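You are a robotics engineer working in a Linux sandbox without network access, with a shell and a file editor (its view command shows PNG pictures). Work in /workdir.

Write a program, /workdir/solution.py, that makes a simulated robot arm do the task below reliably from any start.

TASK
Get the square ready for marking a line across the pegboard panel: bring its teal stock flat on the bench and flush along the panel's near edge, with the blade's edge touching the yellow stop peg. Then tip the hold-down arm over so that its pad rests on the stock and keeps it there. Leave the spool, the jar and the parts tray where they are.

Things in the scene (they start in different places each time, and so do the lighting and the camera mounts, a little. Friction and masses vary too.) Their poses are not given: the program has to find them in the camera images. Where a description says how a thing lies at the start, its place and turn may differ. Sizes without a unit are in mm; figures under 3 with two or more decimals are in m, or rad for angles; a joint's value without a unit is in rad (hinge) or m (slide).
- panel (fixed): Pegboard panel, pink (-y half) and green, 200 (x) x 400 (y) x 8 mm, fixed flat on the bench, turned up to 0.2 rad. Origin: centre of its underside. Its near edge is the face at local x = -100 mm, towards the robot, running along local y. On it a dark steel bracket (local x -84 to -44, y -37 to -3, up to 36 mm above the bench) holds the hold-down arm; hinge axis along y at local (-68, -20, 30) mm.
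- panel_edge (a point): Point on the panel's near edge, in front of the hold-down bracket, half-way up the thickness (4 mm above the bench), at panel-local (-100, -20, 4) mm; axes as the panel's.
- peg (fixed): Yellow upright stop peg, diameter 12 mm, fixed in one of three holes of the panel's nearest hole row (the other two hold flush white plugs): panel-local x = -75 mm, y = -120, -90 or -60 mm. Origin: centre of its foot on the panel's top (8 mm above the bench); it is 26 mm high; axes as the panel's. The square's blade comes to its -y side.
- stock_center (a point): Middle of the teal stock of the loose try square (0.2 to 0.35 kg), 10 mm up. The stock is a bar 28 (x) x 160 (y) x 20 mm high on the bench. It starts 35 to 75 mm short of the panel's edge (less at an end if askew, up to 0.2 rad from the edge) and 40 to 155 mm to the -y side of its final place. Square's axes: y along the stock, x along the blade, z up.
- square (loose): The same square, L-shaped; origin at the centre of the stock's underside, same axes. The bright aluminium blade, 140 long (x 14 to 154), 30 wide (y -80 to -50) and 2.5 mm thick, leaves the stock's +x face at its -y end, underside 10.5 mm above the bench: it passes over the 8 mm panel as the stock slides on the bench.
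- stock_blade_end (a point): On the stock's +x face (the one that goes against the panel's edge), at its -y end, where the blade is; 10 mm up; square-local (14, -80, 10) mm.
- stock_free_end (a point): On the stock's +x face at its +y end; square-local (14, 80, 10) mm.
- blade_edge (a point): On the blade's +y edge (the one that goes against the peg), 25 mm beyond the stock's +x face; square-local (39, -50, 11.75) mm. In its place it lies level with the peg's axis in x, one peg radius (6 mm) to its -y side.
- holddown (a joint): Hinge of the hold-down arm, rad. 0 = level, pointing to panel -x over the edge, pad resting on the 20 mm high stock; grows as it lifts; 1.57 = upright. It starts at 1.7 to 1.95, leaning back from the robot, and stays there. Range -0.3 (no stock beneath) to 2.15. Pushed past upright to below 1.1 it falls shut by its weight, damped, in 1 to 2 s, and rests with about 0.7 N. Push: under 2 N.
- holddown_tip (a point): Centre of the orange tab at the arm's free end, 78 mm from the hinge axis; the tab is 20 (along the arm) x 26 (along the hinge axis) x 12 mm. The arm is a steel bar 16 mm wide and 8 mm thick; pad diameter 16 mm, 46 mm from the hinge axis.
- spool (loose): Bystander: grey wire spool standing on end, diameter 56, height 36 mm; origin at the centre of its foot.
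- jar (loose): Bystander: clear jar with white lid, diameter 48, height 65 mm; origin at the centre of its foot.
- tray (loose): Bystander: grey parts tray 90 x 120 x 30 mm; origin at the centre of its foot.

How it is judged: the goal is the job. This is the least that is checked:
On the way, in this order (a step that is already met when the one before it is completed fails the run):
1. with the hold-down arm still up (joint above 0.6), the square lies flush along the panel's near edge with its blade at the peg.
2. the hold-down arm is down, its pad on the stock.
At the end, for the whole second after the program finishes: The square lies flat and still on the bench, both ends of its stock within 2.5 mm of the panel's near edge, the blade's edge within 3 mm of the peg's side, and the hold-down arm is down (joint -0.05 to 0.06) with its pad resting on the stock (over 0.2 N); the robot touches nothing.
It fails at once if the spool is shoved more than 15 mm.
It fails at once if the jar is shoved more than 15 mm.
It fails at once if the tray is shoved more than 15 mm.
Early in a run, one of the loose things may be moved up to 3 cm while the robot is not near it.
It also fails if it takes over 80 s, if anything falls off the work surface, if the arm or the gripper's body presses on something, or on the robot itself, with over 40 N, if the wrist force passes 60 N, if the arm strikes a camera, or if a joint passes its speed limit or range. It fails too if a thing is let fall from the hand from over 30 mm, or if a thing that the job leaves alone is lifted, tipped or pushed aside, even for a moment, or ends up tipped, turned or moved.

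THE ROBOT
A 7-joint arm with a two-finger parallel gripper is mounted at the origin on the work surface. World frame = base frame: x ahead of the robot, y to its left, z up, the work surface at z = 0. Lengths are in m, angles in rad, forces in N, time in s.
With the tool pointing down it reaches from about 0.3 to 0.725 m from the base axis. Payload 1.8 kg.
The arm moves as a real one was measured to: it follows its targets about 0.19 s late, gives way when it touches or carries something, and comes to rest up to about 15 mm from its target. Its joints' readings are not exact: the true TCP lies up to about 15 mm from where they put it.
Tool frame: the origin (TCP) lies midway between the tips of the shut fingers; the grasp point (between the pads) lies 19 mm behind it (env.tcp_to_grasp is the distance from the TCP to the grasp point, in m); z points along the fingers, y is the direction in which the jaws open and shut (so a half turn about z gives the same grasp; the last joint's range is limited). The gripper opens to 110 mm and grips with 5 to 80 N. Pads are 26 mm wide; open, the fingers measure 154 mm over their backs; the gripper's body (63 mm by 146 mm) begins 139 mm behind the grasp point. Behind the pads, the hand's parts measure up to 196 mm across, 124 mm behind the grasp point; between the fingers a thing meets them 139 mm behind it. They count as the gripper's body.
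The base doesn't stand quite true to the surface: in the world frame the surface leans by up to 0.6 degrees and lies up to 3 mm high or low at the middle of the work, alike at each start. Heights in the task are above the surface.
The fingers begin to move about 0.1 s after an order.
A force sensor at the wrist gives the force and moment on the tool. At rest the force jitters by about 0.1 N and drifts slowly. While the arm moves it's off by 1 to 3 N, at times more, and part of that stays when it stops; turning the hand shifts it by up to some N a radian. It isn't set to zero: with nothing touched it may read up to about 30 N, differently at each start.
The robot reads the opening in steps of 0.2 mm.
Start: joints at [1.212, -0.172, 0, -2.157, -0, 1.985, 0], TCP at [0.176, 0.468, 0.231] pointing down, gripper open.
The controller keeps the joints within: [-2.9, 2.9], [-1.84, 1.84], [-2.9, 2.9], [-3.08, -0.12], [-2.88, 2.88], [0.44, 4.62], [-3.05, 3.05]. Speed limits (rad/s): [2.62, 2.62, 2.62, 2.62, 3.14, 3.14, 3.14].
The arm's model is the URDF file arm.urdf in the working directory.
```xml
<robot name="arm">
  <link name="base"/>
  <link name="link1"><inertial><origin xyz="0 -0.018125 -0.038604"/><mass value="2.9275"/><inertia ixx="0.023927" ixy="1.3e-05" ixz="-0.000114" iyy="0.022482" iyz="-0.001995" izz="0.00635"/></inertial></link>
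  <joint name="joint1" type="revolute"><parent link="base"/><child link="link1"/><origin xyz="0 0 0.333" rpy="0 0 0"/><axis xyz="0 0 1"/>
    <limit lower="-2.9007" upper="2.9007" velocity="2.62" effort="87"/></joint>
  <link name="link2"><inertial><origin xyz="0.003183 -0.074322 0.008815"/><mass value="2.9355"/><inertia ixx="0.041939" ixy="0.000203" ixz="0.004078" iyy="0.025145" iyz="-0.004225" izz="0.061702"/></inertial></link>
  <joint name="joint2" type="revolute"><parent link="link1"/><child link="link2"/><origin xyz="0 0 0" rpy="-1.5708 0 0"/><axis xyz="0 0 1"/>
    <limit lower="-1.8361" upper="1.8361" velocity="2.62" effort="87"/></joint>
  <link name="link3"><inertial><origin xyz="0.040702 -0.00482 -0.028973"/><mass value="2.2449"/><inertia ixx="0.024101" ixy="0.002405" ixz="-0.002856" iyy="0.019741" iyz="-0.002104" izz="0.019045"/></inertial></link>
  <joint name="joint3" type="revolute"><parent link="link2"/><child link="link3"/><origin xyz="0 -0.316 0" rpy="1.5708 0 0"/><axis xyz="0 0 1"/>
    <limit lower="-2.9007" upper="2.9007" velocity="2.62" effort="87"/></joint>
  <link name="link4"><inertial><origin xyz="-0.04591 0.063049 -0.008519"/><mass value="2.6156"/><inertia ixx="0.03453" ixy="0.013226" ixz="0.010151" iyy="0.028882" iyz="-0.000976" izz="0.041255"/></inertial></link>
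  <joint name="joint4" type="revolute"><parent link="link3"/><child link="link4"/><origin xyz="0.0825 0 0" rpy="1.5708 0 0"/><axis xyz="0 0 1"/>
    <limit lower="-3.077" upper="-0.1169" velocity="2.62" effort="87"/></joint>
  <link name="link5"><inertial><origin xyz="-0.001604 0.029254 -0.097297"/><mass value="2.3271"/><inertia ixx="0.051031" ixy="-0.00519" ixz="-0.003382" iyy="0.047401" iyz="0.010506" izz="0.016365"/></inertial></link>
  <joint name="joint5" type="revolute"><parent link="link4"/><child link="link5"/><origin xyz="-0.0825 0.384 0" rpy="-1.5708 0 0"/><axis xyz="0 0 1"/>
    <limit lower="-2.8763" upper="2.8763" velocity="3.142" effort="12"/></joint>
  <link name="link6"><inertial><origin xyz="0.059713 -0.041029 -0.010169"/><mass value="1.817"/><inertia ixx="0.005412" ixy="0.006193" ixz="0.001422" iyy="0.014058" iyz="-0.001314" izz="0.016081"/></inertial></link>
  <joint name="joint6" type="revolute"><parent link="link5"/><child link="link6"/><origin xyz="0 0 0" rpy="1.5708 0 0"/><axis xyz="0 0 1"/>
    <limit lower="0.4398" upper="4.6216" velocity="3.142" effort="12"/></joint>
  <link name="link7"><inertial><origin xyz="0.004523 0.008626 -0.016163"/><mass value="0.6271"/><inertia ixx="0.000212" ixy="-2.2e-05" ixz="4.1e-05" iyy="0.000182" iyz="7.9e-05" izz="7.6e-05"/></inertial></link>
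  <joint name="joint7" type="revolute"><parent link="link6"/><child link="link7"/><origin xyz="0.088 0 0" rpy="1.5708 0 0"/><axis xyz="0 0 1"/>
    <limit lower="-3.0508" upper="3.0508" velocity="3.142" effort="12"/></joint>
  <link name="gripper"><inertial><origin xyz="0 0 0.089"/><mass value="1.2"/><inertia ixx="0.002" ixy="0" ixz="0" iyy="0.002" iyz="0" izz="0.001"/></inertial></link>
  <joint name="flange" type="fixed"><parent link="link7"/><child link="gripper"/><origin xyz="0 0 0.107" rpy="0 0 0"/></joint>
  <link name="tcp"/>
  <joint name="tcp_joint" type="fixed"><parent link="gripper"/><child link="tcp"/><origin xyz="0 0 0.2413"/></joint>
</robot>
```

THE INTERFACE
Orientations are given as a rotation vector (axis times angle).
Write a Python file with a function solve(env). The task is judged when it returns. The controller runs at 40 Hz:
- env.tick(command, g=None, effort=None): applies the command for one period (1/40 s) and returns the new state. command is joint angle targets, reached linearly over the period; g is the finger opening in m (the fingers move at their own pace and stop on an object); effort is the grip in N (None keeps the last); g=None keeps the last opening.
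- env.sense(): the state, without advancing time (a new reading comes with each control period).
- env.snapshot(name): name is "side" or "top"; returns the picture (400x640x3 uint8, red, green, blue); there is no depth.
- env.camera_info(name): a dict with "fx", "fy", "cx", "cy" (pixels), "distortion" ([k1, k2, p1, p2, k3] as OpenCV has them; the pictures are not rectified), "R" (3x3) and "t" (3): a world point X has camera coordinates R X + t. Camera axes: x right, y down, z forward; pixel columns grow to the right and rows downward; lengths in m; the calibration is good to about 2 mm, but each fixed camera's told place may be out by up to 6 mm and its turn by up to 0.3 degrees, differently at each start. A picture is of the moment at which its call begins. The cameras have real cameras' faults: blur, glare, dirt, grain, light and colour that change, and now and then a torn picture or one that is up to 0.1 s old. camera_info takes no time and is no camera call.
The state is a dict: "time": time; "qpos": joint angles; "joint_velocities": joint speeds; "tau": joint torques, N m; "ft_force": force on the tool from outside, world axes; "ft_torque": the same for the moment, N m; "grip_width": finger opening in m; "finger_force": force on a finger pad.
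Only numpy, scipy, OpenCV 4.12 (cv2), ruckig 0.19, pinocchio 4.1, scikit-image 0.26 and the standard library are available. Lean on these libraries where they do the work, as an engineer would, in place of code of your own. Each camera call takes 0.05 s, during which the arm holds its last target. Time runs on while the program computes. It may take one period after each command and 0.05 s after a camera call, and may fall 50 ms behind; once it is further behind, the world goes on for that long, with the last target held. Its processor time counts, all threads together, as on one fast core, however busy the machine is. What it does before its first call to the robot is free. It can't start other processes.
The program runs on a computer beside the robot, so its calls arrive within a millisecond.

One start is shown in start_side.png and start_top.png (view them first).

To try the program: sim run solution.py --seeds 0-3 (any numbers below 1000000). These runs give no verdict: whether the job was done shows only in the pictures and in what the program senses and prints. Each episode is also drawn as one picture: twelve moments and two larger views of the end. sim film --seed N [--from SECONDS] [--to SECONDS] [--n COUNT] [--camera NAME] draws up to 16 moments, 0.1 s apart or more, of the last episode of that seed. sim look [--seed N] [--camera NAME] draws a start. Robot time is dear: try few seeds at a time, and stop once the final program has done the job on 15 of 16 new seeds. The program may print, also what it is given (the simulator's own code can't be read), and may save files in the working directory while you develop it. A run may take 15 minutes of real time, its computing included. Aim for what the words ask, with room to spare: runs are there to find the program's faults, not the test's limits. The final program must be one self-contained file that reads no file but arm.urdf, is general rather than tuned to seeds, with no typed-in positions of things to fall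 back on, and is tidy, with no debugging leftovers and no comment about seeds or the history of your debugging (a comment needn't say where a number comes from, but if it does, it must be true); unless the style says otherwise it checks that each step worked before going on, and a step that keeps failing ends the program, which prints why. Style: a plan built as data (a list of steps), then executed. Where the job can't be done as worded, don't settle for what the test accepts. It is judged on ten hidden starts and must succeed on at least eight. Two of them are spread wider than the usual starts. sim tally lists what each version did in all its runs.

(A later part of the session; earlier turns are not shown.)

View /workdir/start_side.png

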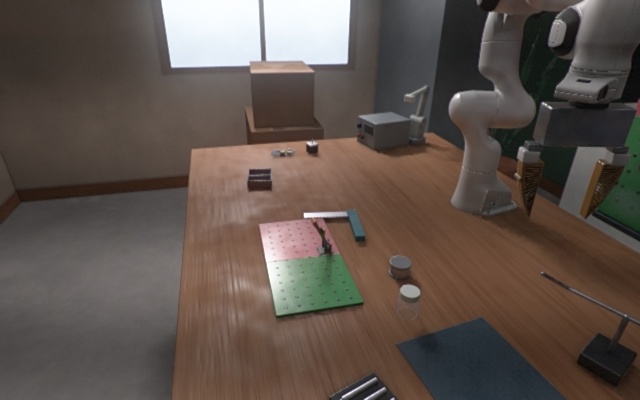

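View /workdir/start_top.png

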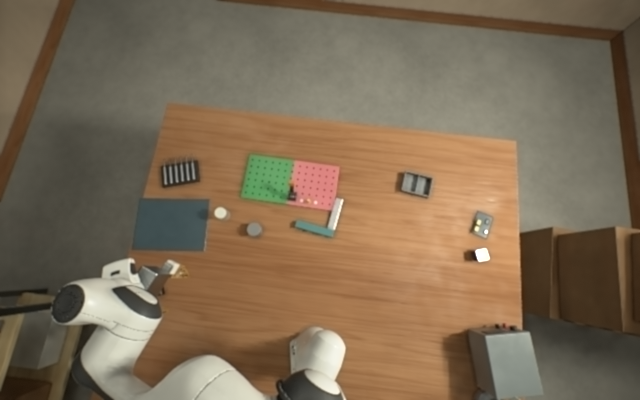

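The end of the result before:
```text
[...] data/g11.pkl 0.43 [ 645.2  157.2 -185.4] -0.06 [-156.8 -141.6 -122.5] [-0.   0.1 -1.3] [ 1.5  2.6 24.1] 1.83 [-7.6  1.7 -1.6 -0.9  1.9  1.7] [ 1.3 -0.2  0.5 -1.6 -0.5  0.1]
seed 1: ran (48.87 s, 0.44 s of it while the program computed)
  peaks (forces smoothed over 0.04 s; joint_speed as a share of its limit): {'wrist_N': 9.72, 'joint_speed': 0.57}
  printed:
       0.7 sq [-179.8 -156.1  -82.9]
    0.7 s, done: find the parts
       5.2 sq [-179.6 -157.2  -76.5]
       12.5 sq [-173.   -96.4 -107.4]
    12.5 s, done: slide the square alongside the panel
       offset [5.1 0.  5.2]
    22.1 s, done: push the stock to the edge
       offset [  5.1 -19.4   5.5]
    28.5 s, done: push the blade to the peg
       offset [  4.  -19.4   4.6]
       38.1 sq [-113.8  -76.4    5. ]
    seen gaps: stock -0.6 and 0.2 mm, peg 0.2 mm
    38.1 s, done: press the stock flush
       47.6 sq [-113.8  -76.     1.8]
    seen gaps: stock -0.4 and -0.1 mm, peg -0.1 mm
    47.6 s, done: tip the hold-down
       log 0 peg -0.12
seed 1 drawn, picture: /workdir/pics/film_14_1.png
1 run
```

View /workdir/pics/film_14_1.png

```bash
cd /workdir; cat > tl.py <<'E'
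import pickle,sys,numpy as np,solution as S
np.set_printoptions(precision=1,suppress=True,linewidth=200)
d=pickle.load(open('data/r%03d.pkl'%int(sys.argv[1]),'rb'));L=d['log'];P=d['panel'];R=S.turn(P[2])
a,b,st=float(sys.argv[2]),float(sys.argv[3]),int(sys.argv[4])
for l in L[(L[:,0]>=a)&(L[:,0]<=b)][::st]:
    f=lambda p:np.r_[(p[:3]-[P[0],P[1],0])@R,p[3]-P[2]]*1e3
    print('%.2f'%l[0],f(l[5:9]),f(l[5:9])-f(l[1:5]),np.r_[l[9:12]@R,l[12]]*1e3,(l[13:]-L[0,13:])@R)
E
python tl.py 0 4 46 10
```

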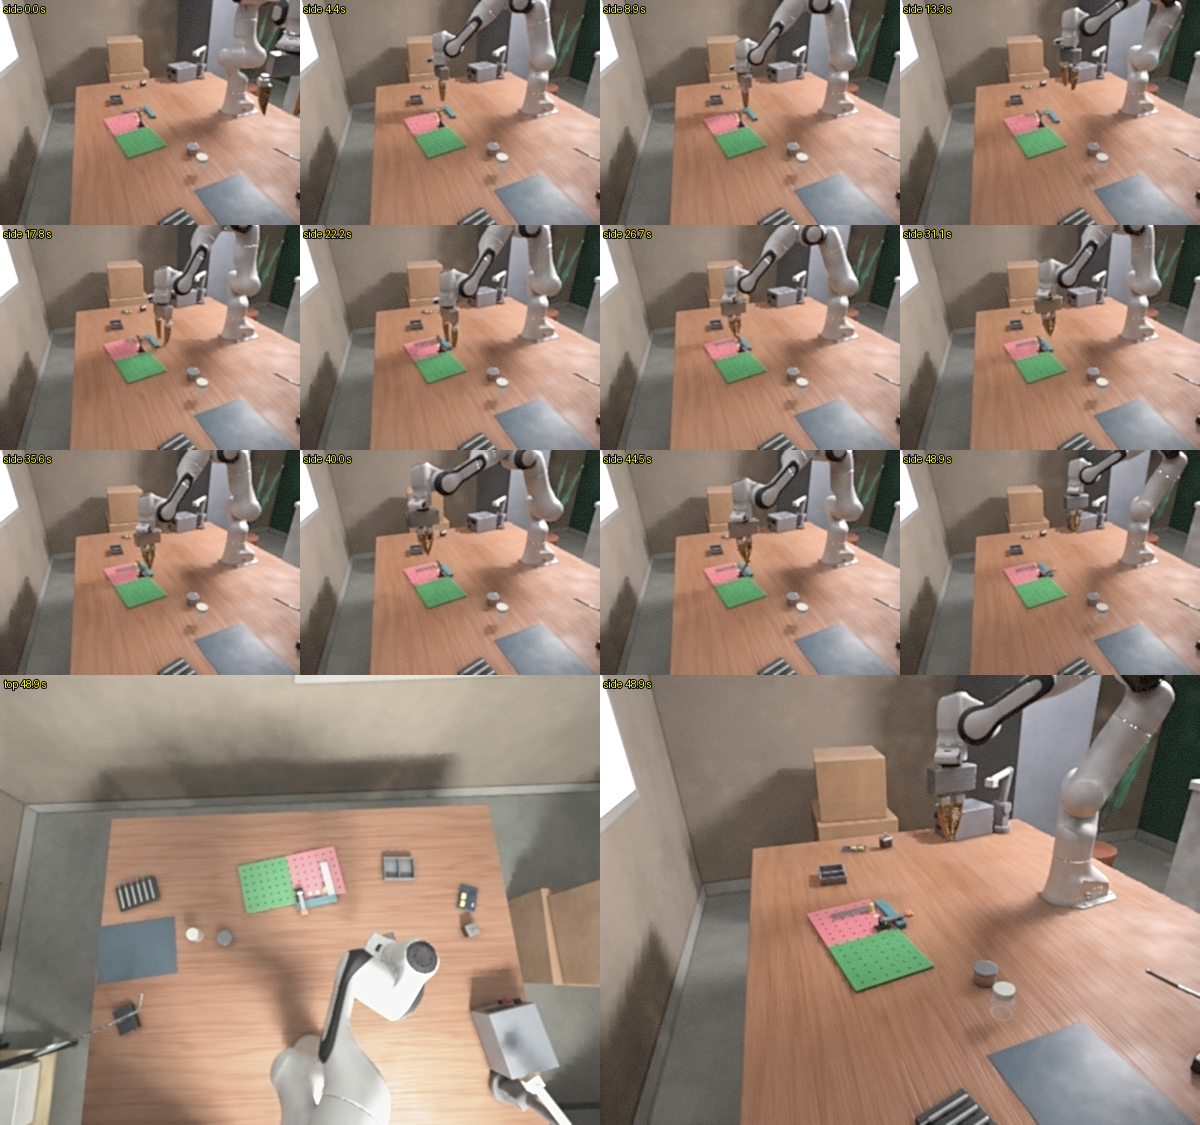

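```text
4.02 [-185.9 -267.7   41.8  -69.9] [-0.5  4.3 -8.2 13. ] [ 5.6 -0.4  2.5 -8.4] [-1.1  0.4 -1.8]
4.27 [-182.1 -270.6   46.5  -77. ] [ 3.2  1.4 -3.5  5.8] [  4.8  -2.8   8.8 -14.6] [-0.7  0.1 -0.1]
4.52 [-180.  -274.7   52.7  -82.3] [ 5.3 -2.6  2.7  0.5] [  0.8  -2.    8.6 -15.5] [-0.8  0.2  0.2]
4.77 [-180.9 -276.    53.2  -85.1] [ 4.4 -3.9  3.2 -2.2] [ -3.2   0.7   6.1 -15.5] [-0.9  0.3 -0.1]
5.37 [-186.2 -272.4   50.1  -85.3] [-0.9 -0.4  4.  -2.4] [ -4.3   1.8   5.3 -15.2] [-1.   0.3  0.2]
5.62 [-189.3 -270.3   46.5  -85.3] [-3.9  1.8 17.2 -2.4] [ -2.9   1.5   5.3 -14.9] [-1.2  0.6  0. ]
5.87 [-191.1 -269.    33.8  -85.2] [-5.7  3.  20.1 -2.4] [  0.4  -0.    5.3 -14.6] [-1.   0.3  0.1]
6.12 [-190.6 -269.4   18.2  -85.2] [-5.2  2.6 10.9 -2.3] [  4.3  -1.8   5.3 -14.4] [-1.   0.6 -0.5]
6.37 [-189.5 -270.2   11.4  -85.2] [-4.2  1.9 10.4 -2.3] [  8.   -3.4   5.3 -14.1] [-1.4  0.4 -0.5]
6.62 [-186.7 -272.2    6.7  -85.2] [-1.3 -0.1 11.9 -2.3] [  9.8  -3.8   5.3 -13.8] [-1.1  0.4 -0.2]
6.87 [-185.9 -272.7    6.   -85.2] [-0.5 -0.7  9.5 -2.3] [ 10.   -3.6   5.3 -13.6] [-3.3  1.9  5.4]
7.12 [-183.4 -274.5    8.   -85.2] [ 2.  -2.4 -4.  -2.3] [  9.8  -3.    5.3 -13.4] [-1.7  1.2  0.1]
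7.37 [-178.6 -277.6   11.8  -84.8] [ 6.8 -5.5 -0.2 -1.9] [  5.5   0.6   4.4 -13.2] [-1.5  0.3  0.1]
7.62 [-178.8 -276.8   11.4  -84.1] [ 6.6 -4.7 -0.6 -1.2] [ -0.2   4.7   4.4 -13.2] [-1.3  0.2 -0.3]
7.87 [-183.9 -273.1   10.   -84.1] [ 1.5 -1.1 -2.1 -1.2] [ -3.5   6.8   5.4 -13.2] [-1.4  0.4 -0.3]
8.12 [-187.  -270.9   11.7  -84.1] [-1.7  0.  -0.4 -1.2] [ -3.    6.7   6.3 -13.2] [-1.2  0.4  0.1]
8.37 [-186.7 -267.8   12.9  -84.8] [ -2.5 -10.    0.8  -2. ] [ -2.    6.5   6.1 -13.2] [-1.6 -0.2  0.3]
8.62 [-184.5 -253.8   12.7  -84.4] [ -1.5 -10.9   0.7  -1.5] [ -1.5   6.4   5.9 -13.2] [-1.  -0.4 -0.5]
8.87 [-183.1 -237.6   12.9  -84. ] [-1.4 -9.6  0.8 -1.1] [ -1.4   6.4   5.7 -13.2] [-1.5 -0.6  0. ]
9.12 [-182.  -222.7   12.8  -84.2] [-1.5 -9.7  0.7 -1.4] [ -1.2   6.4   5.4 -13.2] [-1.4 -0.5  0.2]
9.37 [-180.7 -208.2   12.7  -84. ] [-0.7 -1.2  0.6 -1.1] [ -1.    6.    5.2 -13.2] [-1.2 -0.3  0.1]
9.62 [-180.7 -204.2   13.   -83.5] [-0.3  8.5  0.9 -0.6] [ -0.7   5.6   4.8 -13.2] [-0.9  0.2  0.2]
9.87 [-181.8 -206.3   13.   -87.8] [-1.2  8.  -1.7 -4.9] [ -0.1   2.8   4.4 -12.5] [-1.   0.1 -0. ]
10.12 [-180.7 -210.5   18.   -93.7] [ -0.2   3.7 -40.2 -10.9] [ 0.6 -0.3  6.1 -9.4] [-1.  -0.1 -1.1]
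10.37 [-175.6 -215.2   68.5  -96.8] [  5.   -1.  -63.3 -14. ] [ 0.3 -0.5  8.9 -7.7] [-0.7 -0.5 -0.6]
10.62 [-173.4 -216.4  148.8  -96.9] [  7.2  -2.2 -12.  -14. ] [-1.4 -0.   9.4 -4.8] [-0.1 -0.2  1.2]
10.87 [-177.4 -214.3  172.4  -97.2] [ 10.3   0.8  11.4 -14.3] [-4.7  0.5 -0.8  3.9] [-0.8  0.2  0.8]
11.12 [-198.6 -214.6  156.8  -91.9] [46.   7.6 -4.2 -9. ] [-6.9 -0.  -3.7  8.5] [ 0.7  0.6 -0. ]
11.37 [-266.3 -231.3  149.2  -90.6] [ 77.6   3.4 -11.8  -7.7] [-8.2 -0.  -2.7  9. ] [1.1 0.9 0.4]
11.62 [-365.4 -250.9  156.1  -98. ] [ 42.2  -8.2  -4.9 -15.1] [-9.   1.  -2.  10.1] [-4.2 -0.8 -0.2]
11.87 [-419.5 -249.5  158.4  -95.9] [ -1.2  -5.4  -2.6 -13.1] [-5.8  4.8 -1.  15.2] [-3.4  0.3  0.4]
12.67 [-422.1 -241.3  158.8  -78.7] [-10.8  -2.9  -2.2   1. ] [ 0.3  4.8  0.6 16.5] [-1.4 -0.   0.2]
12.92 [-405.5 -227.6  158.9  -55.3] [-50.8 -34.8  -2.2  -0.9] [ 3.1  5.   1.2 14.3] [-1.8 -1.3  0.8]
13.17 [-338.1 -169.7  162.9  -18.6] [-67.6 -44.8   1.9  -2. ] [ 4.3  5.4  1.2 13.1] [-1.1  1.1  1.5]
13.42 [-262.3 -102.5  165.9   21.5] [-28.1  -6.8   4.8  21.9] [5.2 4.5 0.7 9.7] [-0.1  1.3 -0.4]
13.67 [-236.3  -86.2  160.    24.5] [-3.   8.8  3.4 24.5] [ 5.  -3.7 -0.  -7.3] [ 0.2  0.6 -0.3]
13.92 [-232.9  -96.4  149.9    3.7] [ 0.4 -1.5 40.7  3.7] [  4.9  -6.5  -1.1 -14.6] [-1.2 -0.2  1.8]
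14.17 [-230.5 -100.4  100.    -2.8] [ 2.7 -5.4 39.1 -2.8] [  4.4  -5.6  -3.9 -14.5] [-0.1 -0.2  2. ]
14.42 [-235.5  -98.6   51.9   -2.8] [-2.2 -3.6 -4.1 -2.8] [  4.7  -3.4  -2.  -14. ] [-1.5  0.4 -2.3]
14.67 [-234.1  -99.1   49.3   -2.8] [-0.8 -4.1 -6.7 -2.8] [  5.9  -0.4   6.  -13.4] [-0.9  0.1 -0.2]
14.92 [-229.   -98.7   56.1   -2.4] [ 4.3 -3.7  0.  -2.4] [  4.5   2.8   8.5 -12.8] [-1.   0.3 -0. ]
15.17 [-226.4  -96.7   59.4   -1.5] [ 6.9 -1.8  3.4 -1.5] [ -0.6   4.7   6.8 -12.8] [-1.1  0.2 -0. ]
15.42 [-230.2  -95.2   57.7   -1.5] [ 3.1 -0.2  2.8 -1.5] [ -5.    5.4   5.2 -12.8] [-0.7 -0.1  0.3]
15.67 [-237.2  -92.7   53.9   -1.5] [-3.9  2.3 13.3 -1.5] [ -4.6   4.9   5.2 -12.8] [-1.2  0.4 -0.5]
15.92 [-240.4  -91.5   45.1   -1.5] [-7.2  3.4 22.  -1.5] [ -0.5   3.1   5.2 -12.8] [-0.9  0.3  0. ]
16.17 [-238.2  -92.3   28.1   -1.5] [-4.9  2.6 20.7 -1.5] [  3.2   1.5   5.2 -12.8] [-1.1  1.   0.3]
16.42 [-237.7  -92.6   12.1   -1.5] [-4.5  2.4 11.1 -1.5] [  6.5  -0.1   5.2 -12.8] [-1.2  0.3 -0.6]
16.67 [-235.2  -93.5    5.9   -1.5] [-1.9  1.5 11.1 -1.5] [  9.   -1.3   5.2 -12.8] [-1.3  0.   0.5]
16.92 [-234.3  -93.8    5.3   -3.9] [-1.   1.2  8.7 -3.9] [  9.7  -2.    5.2 -11.8] [-4.1  1.4  6.2]
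17.17 [-230.   -95.3    7.8   -4. ] [ 3.3 -0.4 -3.4 -4. ] [  9.5  -2.2   5.2 -10.3] [-0.9  0.5 -0.3]
17.42 [-224.3  -97.3   11.2   -4. ] [ 9.  -2.4 -0.  -4. ] [ 3.3 -0.9  4.  -8.7] [-1.1  0.3 -0.6]
17.67 [-225.6  -96.8   10.5   -4. ] [ 7.6 -1.9 -0.7 -4. ] [-4.   0.6  4.  -6.9] [-1.   0.1 -0.1]
17.92 [-232.2  -94.6    9.2   -4.1] [ 1.1  0.4 -2.  -4.1] [-7.2  1.2  5.  -5.2] [-0.7  0.4 -0.3]
18.17 [-234.8  -93.8   11.    -4.5] [-4.4  1.1 -0.2 -4.5] [-7.2  0.7  5.7 -3.1] [-1.3  0.2  0. ]
18.42 [-233.7  -94.2   12.2   -4.5] [-17.7   0.7   1.   -4.5] [-7.3  0.4  5.6 -1.2] [-1.4  0.1 -0.3]
18.67 [-223.6  -96.8   17.3   -2.3] [-22.6  -1.8   6.1  -2.3] [-7.2  0.7  3.3  0.2] [-1.1 -0.2  0.1]
18.92 [-209.1  -96.6   16.8    7.8] [-23.   -1.7   5.6   7.8] [-7.   1.7 -0.9 -1.1] [-1.2 -0.   0.1]
19.17 [-195.1  -95.4   11.8    8.3] [-24.1  -0.5   0.6   8.3] [-6.9  2.1 -2.6 -6.1] [-2.7 -0.4  0. ]
19.42 [-181.1  -95.1    9.6    4.1] [-25.1  -0.2  -1.6   4.1] [-6.9  2.1 -2.2 -8.7] [-1.4  0.1 -0.1]
19.67 [-166.3  -95.     9.9    2.3] [-22.5  -0.1  -1.3   2.3] [-6.9  2.1 -1.4 -9.3] [-2.4  0.1 -0.2]
19.92 [-155.3  -95.2   10.     1.9] [-17.   -0.2  -1.2   1.9] [-6.9  2.1 -0.7 -9.4] [-1.5  0.1  0.1]
20.17 [-149.9  -95.4   10.1    1.6] [-17.1  -0.5  -1.1   1.6] [-6.9  2.1 -0.1 -9.4] [-1.7  0.4 -0.3]
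20.42 [-144.6  -95.4   10.7    1.5] [-17.3  -0.5  -0.6   1.5] [-6.9  2.2  0.3 -9.4] [-1.4  0.4 -0.6]
20.67 [-139.1  -95.3   11.1    1.6] [-17.3  -0.4  -0.2   1.6] [-6.9  2.2  0.3 -9.4] [-1.8  0.2 -0.3]
20.92 [-136.3  -95.2   10.8    1.8] [-19.9  -0.3  -0.4   1.8] [-6.9  2.2  0.3 -9.4] [-3.9 -0.3  0.6]
21.17 [-136.1  -95.3   10.8    1.8] [-25.3  -0.3  -0.4   1.8] [-6.9  2.2  0.3 -9.4] [-5.6 -0.9  1.5]
21.42 [-136.   -95.3   10.8    1.9] [-30.7  -0.3  -0.4   1.9] [-6.9  2.2  0.3 -9.4] [-7.3 -1.1  2.5]
21.67 [-135.9  -95.3   10.8    2. ] [-30.7  -0.4  -0.4   2. ] [-6.9  2.2  0.3 -9.4] [-9.1 -1.6  3.4]
21.92 [-136.8  -95.     9.8    2. ] [ 1.7 -0.1 -1.4  2. ] [-6.9  2.2  0.5 -9.4] [-2.6  0.3  1.2]
22.17 [-144.1  -93.7    6.1    0.6] [ 3.9  1.3 -5.3  0.6] [-6.5  2.   2.7 -9.4] [0.1 0.4 0.6]
22.42 [-150.4  -93.2   11.5   -2. ] [ -2.4   1.7 -24.1  -2. ] [-4.1  1.   6.2 -9.4] [-1.4 -0.1 -1.2]
22.67 [-147.7  -94.1   39.    -2.3] [  0.2   0.9 -16.2  -2.3] [-3.9  0.7 10.4 -9.3] [-1.  -0.8  0.4]
22.92 [-147.1  -94.3   63.1   -2.4] [ -0.8   6.    7.9 -71.7] [-4.1  0.2  7.5 -6.4] [-0.8  0.3  0.8]
23.17 [-149.3 -101.4   62.3  133.5] [ -11.1   25.     7.1 -270.5] [-3.8 -0.9  5.1  4. ] [-0.5  0.3 -0.4]
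23.42 [-143.9 -131.3   61.6  484.6] [ -15.5   26.3    6.4 -319.4] [-3.  -1.7  4.5 10.1] [-1.   0.8 -0. ]
23.67 [-134.  -164.9   61.2  882.8] [ -15.2   24.     6.  -321.2] [-2.2 -2.1  4.  15.2] [-1.4 -0.2  0.7]
23.92 [-123.7 -195.3   60.4 1279.1] [ -12.5   18.1    5.2 -239.9] [-1.4 -2.3  3.4 20.2] [-0.2 -0.8  0.2]
24.17 [-116.2 -216.4   58.5 1521.5] [ -6.3   1.1   3.2 -49.3] [ 0.8 -2.   2.  24.8] [0.4 0.  0.3]
24.42 [-112.4 -219.1   55.7 1570.6] [-2.5 -1.6  2.4 -0.2] [ 3.2 -0.3  1.2 23.4] [ 0.5  0.4 -0.2]
24.67 [-112.1 -217.3   51.4 1575.8] [-2.1  0.2 13.4  5. ] [ 4.3  0.4  1.2 20.9] [0.5 0.8 0.2]
24.92 [-115.3 -214.6   36.7 1577.4] [-5.4  2.9 16.2  6.6] [ 6.9 -0.6  1.2 18. ] [ 0.3  0.8 -0.3]
25.17 [-113.7 -215.4   18.4 1577.4] [-3.8  2.  12.6  6.6] [ 9.8 -2.   1.2 15. ] [0.6 0.4 0.1]
25.42 [-111.1 -216.7    5.4 1577.4] [-1.2  0.7  5.8  6.6] [11.3 -2.6  1.2 11.4] [-2.8  2.2  8. ]
25.67 [-109.2 -217.7    5.5 1577.4] [ 0.7 -0.2 10.8  6.6] [11.3 -2.6  1.2  7.5] [-1.8  1.6  6.3]
25.92 [-108.7 -217.9    6.  1577.4] [ 1.2 -0.5 -3.9  6.6] [11.  -2.5  1.2  3.8] [-0.4  1.   1.9]
26.17 [-104.7 -219.9    9.1 1577.5] [ 5.2 -2.5 -2.4  6.7] [ 8.4 -1.6  1.2 -0. ] [ 0.6  0.6 -0. ]
26.42 [-104.5 -220.     9.3 1577.5] [ 5.5 -2.6 -2.2  6.7] [ 3.9  0.3  2.2 -4.1] [ 0.3  0.5 -0.2]
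26.67 [-104.7 -219.9    9.1 1577.5] [ 5.2 -2.5 -2.4  6.7] [-0.6  2.1  3.7 -8.2] [ 0.5  0.5 -0. ]
26.92 [-107.8 -218.4    9.  1575.5] [ 2.1 -0.9 -2.5  4.7] [ -3.6   3.2   5.7 -11.6] [0.3 0.6 0. ]
27.17 [-110.3 -217.1   11.4 1572.9] [-0.4 -3.6 -0.1  2.1] [ -3.9   3.3   6.5 -12.6] [0.5 0.4 0. ]
27.42 [-112.4 -212.2   12.3 1569.8] [ -2.4 -13.5   0.8  -1. ] [ -3.1   3.2   6.3 -12.6] [ 0.4 -0.   0.3]
27.67 [-112.  -196.7   12.2 1570.3] [ -2.1 -13.    0.7  -0.5] [ -1.8   2.9   6.1 -12.6] [ 0.5 -0.8  0.2]
27.92 [-111.4 -188.6   12.2 1568.1] [ -1.5 -17.1   0.7  -2.7] [ -1.    2.8   5.9 -12.6] [-0.6 -5.4 -0.6]
28.17 [-111.4 -188.4   12.3 1564.8] [ -1.4 -11.7   0.8  -6. ] [-0.1  2.6  5.6 -9.9] [-0.6 -6.9 -1. ]
28.42 [-111.9 -189.7   12.3 1562.7] [-2.  10.3  0.8 -8.1] [ 0.6  2.5  5.3 -6.9] [ 0.6  0.6 -0.2]
28.67 [-112.7 -196.1   13.7 1553.6] [ -2.8   4.3  -4.6 -17.2] [2.4 1.3 4.7 2.2] [ 0.2  0.1 -0.3]
28.92 [-107.9 -199.6   22.9 1559.8] [  2.1   0.8 -28.7 -10.9] [2.8 0.7 6.6 9. ] [-0.   0.1 -0.9]
29.17 [-103.7 -201.6   53.4 1565.4] [ 6.8 -2.6 -2.1 -5.4] [-0.3  1.2  9.5 12.6] [0.5 0.6 1. ]
29.42 [-108.1 -197.2   61.5 1570.3] [ 19.3 -38.5   6.   -0.5] [-4.1  3.4  6.2 13.7] [ 1.5 -0.5  0.6]
29.67 [-130.6 -149.3   52.9 1593.8] [ 15.9 -35.9  -2.6  23. ] [-5.3  6.3  6.  11.2] [ 1.9  0.2 -0.7]
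29.92 [-147.8 -103.6   55.6 1599.9] [-0.   6.8  0.1 29.1] [-5.8  3.   6.8 -4.7] [-0.1  1.6  0. ]
30.17 [-153.3 -107.8   59.6 1581.2] [-5.5  2.6  4.1 10.4] [ -2.   -3.5   4.6 -19.8] [ 0.5  0.5 -0.4]
30.42 [-153.9 -114.2   59.9 1567.5] [-6.1 -3.8  4.4 -3.3] [  3.   -2.2   1.2 -20.9] [ 0.6  0.3 -0.2]
30.67 [-152.7 -114.3   57.8 1564.3] [-4.9 -3.8  2.3 -6.5] [  7.4   0.9  -1.6 -17.8] [ 0.4  0.6 -0. ]
30.92 [-150.6 -111.1   54.2 1566.9] [-2.9 -0.7  0.6 -3.9] [ 10.5   2.6  -1.9 -14.8] [ 0.8  0.1 -0.4]
31.17 [-147.3 -109.4   50.3 1569.5] [ 0.4  1.  12.  -1.3] [ 11.1   2.3  -1.9 -14.5] [0.4 0.7 0.4]
31.42 [-145.6 -109.9   35.  1569.7] [ 2.1  0.5 14.1 -1.1] [ 10.4   2.1  -1.9 -14.5] [0.4 0.2 0.7]
31.67 [-144.7 -110.2   16.4 1569.9] [ 3.1  0.3 10.3 -0.9] [  8.9   2.1  -1.9 -14.5] [ 0.7  0.1 -0.8]
31.92 [-144.5 -110.2    4.3 1570. ] [ 3.3  0.2  4.4 -0.8] [  6.8   2.1  -1.9 -14.5] [-3.1  1.8 10.8]
32.17 [-144.2 -110.3    4.7 1570. ] [ 3.6  0.2 -3.1 -0.8] [  4.2   2.2  -1.9 -14.5] [-0.7  1.2  5.4]
32.42 [-144.  -110.3    5.1 1570. ] [ 3.8  0.1 -5.5 -0.8] [  1.5   2.4  -1.  -14.5] [0.  0.7 1. ]
32.67 [-144.7 -110.1    5.6 1570. ] [ 3.1  0.3 -5.1 -0.8] [ -1.2   2.6   2.7 -14.5] [ 0.5  0.4 -0.1]
32.92 [-146.1 -109.6    7.9 1570. ] [ 1.6  0.8 -2.7 -0.8] [ -2.7   2.3   5.8 -14.5] [0.6 0.4 0.2]
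33.17 [-146.4 -109.6   11.2 1569.8] [-1.5  0.5  0.6 -1. ] [ -3.2   2.    6.3 -14.5] [0.2 0.6 0.1]
33.42 [-145.9 -109.8   12.1 1569.8] [-12.6  -0.8   1.4  -1. ] [ -3.2   1.8   5.7 -14.5] [ 0.1  0.7 -0.4]
33.67 [-140.7 -110.7   15.3 1569.6] [-12.8  -2.2   4.7  -1.2] [ -3.2   2.    3.5 -14.5] [0.5 0.8 0.1]
33.92 [-135.8 -109.5   15.  1569.8] [-13.4  -1.6   4.4  -1. ] [ -3.1   2.2  -0.4 -14.5] [0.1 0.3 0.4]
34.17 [-131.9 -108.5   11.  1569.6] [-15.   -1.1   0.4  -1.2] [ -3.1   2.2  -1.9 -14.5] [-3.7 -0.   4.9]
34.42 [-132.1 -108.4   11.1 1568. ] [-20.6  -1.6   0.5  -2.8] [ -3.1   2.2  -1.9 -14.3] [-4.2 -0.3  2.8]
34.67 [-132.  -108.5   11.2 1566.8] [-26.   -2.2   0.5  -3.9] [ -3.1   2.2  -2.  -13. ] [-6.3 -0.7  4.2]
34.92 [-132.  -108.5   11.2 1566.6] [-26.   -2.3   0.6  -4.2] [ -3.1   2.2  -2.1 -11.1] [-7.7 -1.4  5.1]
35.17 [-132.9 -108.6   10.8 1566.1] [ 4.5  0.8  0.2 -4.7] [-3.1  2.2 -2.2 -9.6] [-2.4 -0.3  4.3]
35.42 [-139.6 -108.3    4.7 1562.9] [ 4.3  1.7 -6.5 -7.9] [-2.8  1.8 -0.1 -6.9] [1.6 2.9 4.6]
35.67 [-142.4 -109.     9.8 1559.9] [  1.4   1.  -33.8 -10.9] [-2.9  1.   4.3 -2.2] [ 0.8  0.5 -0.9]
35.92 [-142.1 -109.8   50.6 1558.5] [  1.7   0.3 -67.3 -12.3] [-3.2  1.   7.6 -0.4] [-0.4  1.1 -0.5]
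36.17 [-140.1 -110.7  133.5 1557.6] [  3.7  -0.6 -24.4 -13.2] [-3.7  1.1  9.2  1.7] [0.2 0.7 0.5]
36.42 [-143.9 -109.6  170.4 1558.9] [  2.8   1.7  10.8 -11.9] [-4.5  1.2  1.3  8.7] [0.2 0.  1.2]
36.67 [-156.9 -112.3  159.6 1567.1] [37.8 19.7 -0.  -3.7] [-5.3  0.1 -3.4 12. ] [1.9 1.4 1.1]
36.92 [-214.4 -145.5  147.9 1568.3] [ 80.8  29.9 -11.7  -2.5] [-6.5 -0.4 -2.8 12. ] [ 0.8  1.4 -1.1]
37.17 [-316.2 -200.1  153.5 1558.6] [ 52.8   7.   -6.1 -12.2] [-7.4  0.1 -2.2 12.4] [-0.1  0.3  0.3]
37.42 [-382.3 -219.9  156.7 1558.3] [  1.9  -6.2  -3.  -12.5] [-5.5  4.  -1.2 15.9] [-1.   0.4  1. ]
38.23 [-387.9 -211.7  156.9 1580.8] [-8.5 -0.1 -2.7 10. ] [ 0.7  6.   0.7 14.3] [ 0.6  0.3 -0.3]
38.48 [-376.7 -202.9  158.  1589.6] [-51.6 -15.5  -1.7  18.8] [4.5 5.5 1.7 9. ] [-0.8 -0.2 -0.1]
38.73 [-310.7 -170.4  166.1 1591.2] [-90.4 -29.6   6.5  20.4] [6.3 5.5 1.5 7.5] [-1.1  0.4  0.4]
38.98 [-203.  -120.5  172.3 1595.5] [-93.1 -28.7  12.7  24.7] [7.4 5.4 1.  6.5] [-1.   1.7  0. ]
39.23 [ -90.3  -73.3  169.8 1595.3] [-69.4 -21.   10.1  24.5] [8.3 5.2 0.4 5.2] [1.2 2.5 0.4]
39.48 [ -12.2  -39.4  160.6 1594.2] [-20.1   0.1   1.   23.4] [ 8.9  3.9 -0.3  1.2] [ 1.9  2.4 -0.3]
39.73 [  12.3  -35.5  153.3 1586.9] [ 4.3  4.  -6.4 16.1] [  5.3  -1.4   2.5 -11.4] [ 1.2  1.2 -0.3]
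39.98 [  12.7  -42.3  156.9 1574.5] [ 4.7 -2.9 -2.8  3.7] [  0.7  -1.8   6.2 -17.6] [ 0.3  0.  -0.2]
40.23 [  11.9  -43.7  158.6 1569. ] [ 3.9 -4.2 -1.  -1.8] [ -2.9   1.3   7.4 -17.6] [0.5 0.8 0. ]
40.48 [  11.4  -43.3  161.  1567.1] [ 3.3 -3.8  1.3 -3.7] [ -5.7   4.5   7.2 -16.8] [ 0.4  0.4 -0.1]
40.73 [   9.9  -40.6  161.2 1567.9] [ 1.8 -1.2 10.4 -2.9] [ -7.9   6.3   5.6 -15.5] [ 0.6  0.2 -0.1]
40.98 [   1.5  -37.9  148.6 1569. ] [-6.6  1.5 22.8 -1.8] [ -6.6   6.1   2.2 -15.3] [0.4 0.8 1.1]
41.23 [  -2.2  -37.3  122.9 1569.3] [-10.2   2.1  22.   -1.5] [ -2.    5.3  -1.2 -15.3] [ 0.3 -0.  -0.3]
41.48 [   0.7  -37.7   94.6 1569.6] [-7.3  1.8  4.9 -1.2] [  3.    4.3  -2.3 -15.3] [ 0.5 -0.1  0. ]
41.73 [   2.2  -37.8   84.  1569.7] [-5.9  1.6 -5.6 -1.1] [  8.2   3.3   2.3 -15.3] [-0.   0.7 -0.5]
41.98 [  10.   -38.9   91.2 1569.6] [ 2.   0.5  1.6 -1.2] [  9.7   2.8   4.1 -15.3] [0.7 0.5 0.2]
42.23 [  12.3  -39.2   93.3 1569.6] [ 4.3  0.2  3.6 -1.2] [  6.7   2.8   1.4 -15.3] [0.4 0.3 0.3]
42.48 [  11.5  -39.1   90.8 1569.6] [ 3.6  0.3  1.2 -1.2] [  4.    2.9  -0.2 -15.3] [ 0.4  0.3 -0.1]
42.73 [  10.   -38.9   89.  1569.6] [13.2  0.5 -0.7 -1.2] [  4.    2.9  -0.4 -15.3] [0.5 0.7 0.7]
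42.98 [   0.9  -37.9   83.4 1569.3] [19.1  1.6 -6.3 -1.5] [  3.9   2.4   2.1 -15.3] [ 0.8  0.  -0.5]
43.23 [ -12.7  -38.4   85.7 1565.7] [20.5  1.1 -3.9 -5.1] [  3.8   1.7   5.8 -14.5] [ 0.1  0.6 -0.4]
43.48 [ -26.5  -39.    91.3 1561.7] [21.7  0.4  1.6 -9.1] [  3.8   1.6   6.2 -10.7] [1.  0.7 0.5]
43.73 [ -41.2  -38.8   92.5 1558.7] [ 22.    0.7   2.9 -12.1] [ 3.7  1.5  4.7 -4.7] [0.9 0.4 0.9]
43.98 [ -57.3  -38.3   90.3 1556. ] [ 20.9   1.2   0.6 -14.7] [3.7 1.1 3.8 3.4] [0.9 0.7 0.2]
44.23 [ -73.3  -38.3   88.3 1561.4] [19.9  1.1 -1.4 -9.4] [ 3.6  0.6  4.  10.5] [ 0.2  0.5 -0.2]
44.48 [ -88.8  -38.8   88.6 1567.3] [19.4  0.6 -1.  -3.5] [ 3.5  0.3  4.7 13.2] [ 0.6  0.3 -0.2]
44.73 [-104.4  -39.    89.6 1569.6] [12.8  0.5 -0.1 -1.2] [ 1.   0.2  4.7 13.3] [ 0.4  0.5 -0.1]
44.98 [-115.   -38.7   90.3 1570. ] [ 2.2  0.8  0.7 -0.8] [-2.2 -0.1  4.7 13.3] [ 0.1  0.2 -0.6]
45.23 [-118.5  -38.5   90.7 1570.3] [-1.3  0.9 -8.7 -0.5] [-2.  -0.5  4.5 13.3] [ 0.1  0.5 -0.3]
45.48 [-115.9  -39.3  104.3 1570.5] [  1.3   0.2 -41.   -0.3] [-1.9 -0.5  7.  13.3] [ 0.2  0.3 -1. ]
45.73 [-114.7  -39.6  151.5 1570. ] [ 2.5 -0.2 -8.1 -0.8] [-2.6 -0.4  9.8 13.3] [ 0.4 -0.3  0.5]
45.98 [-116.8  -40.1  168.7 1570.4] [20.4 12.4  9.1 -0.4] [-4.4 -0.6  3.7 13.3] [1.1 0.6 0.8]
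```

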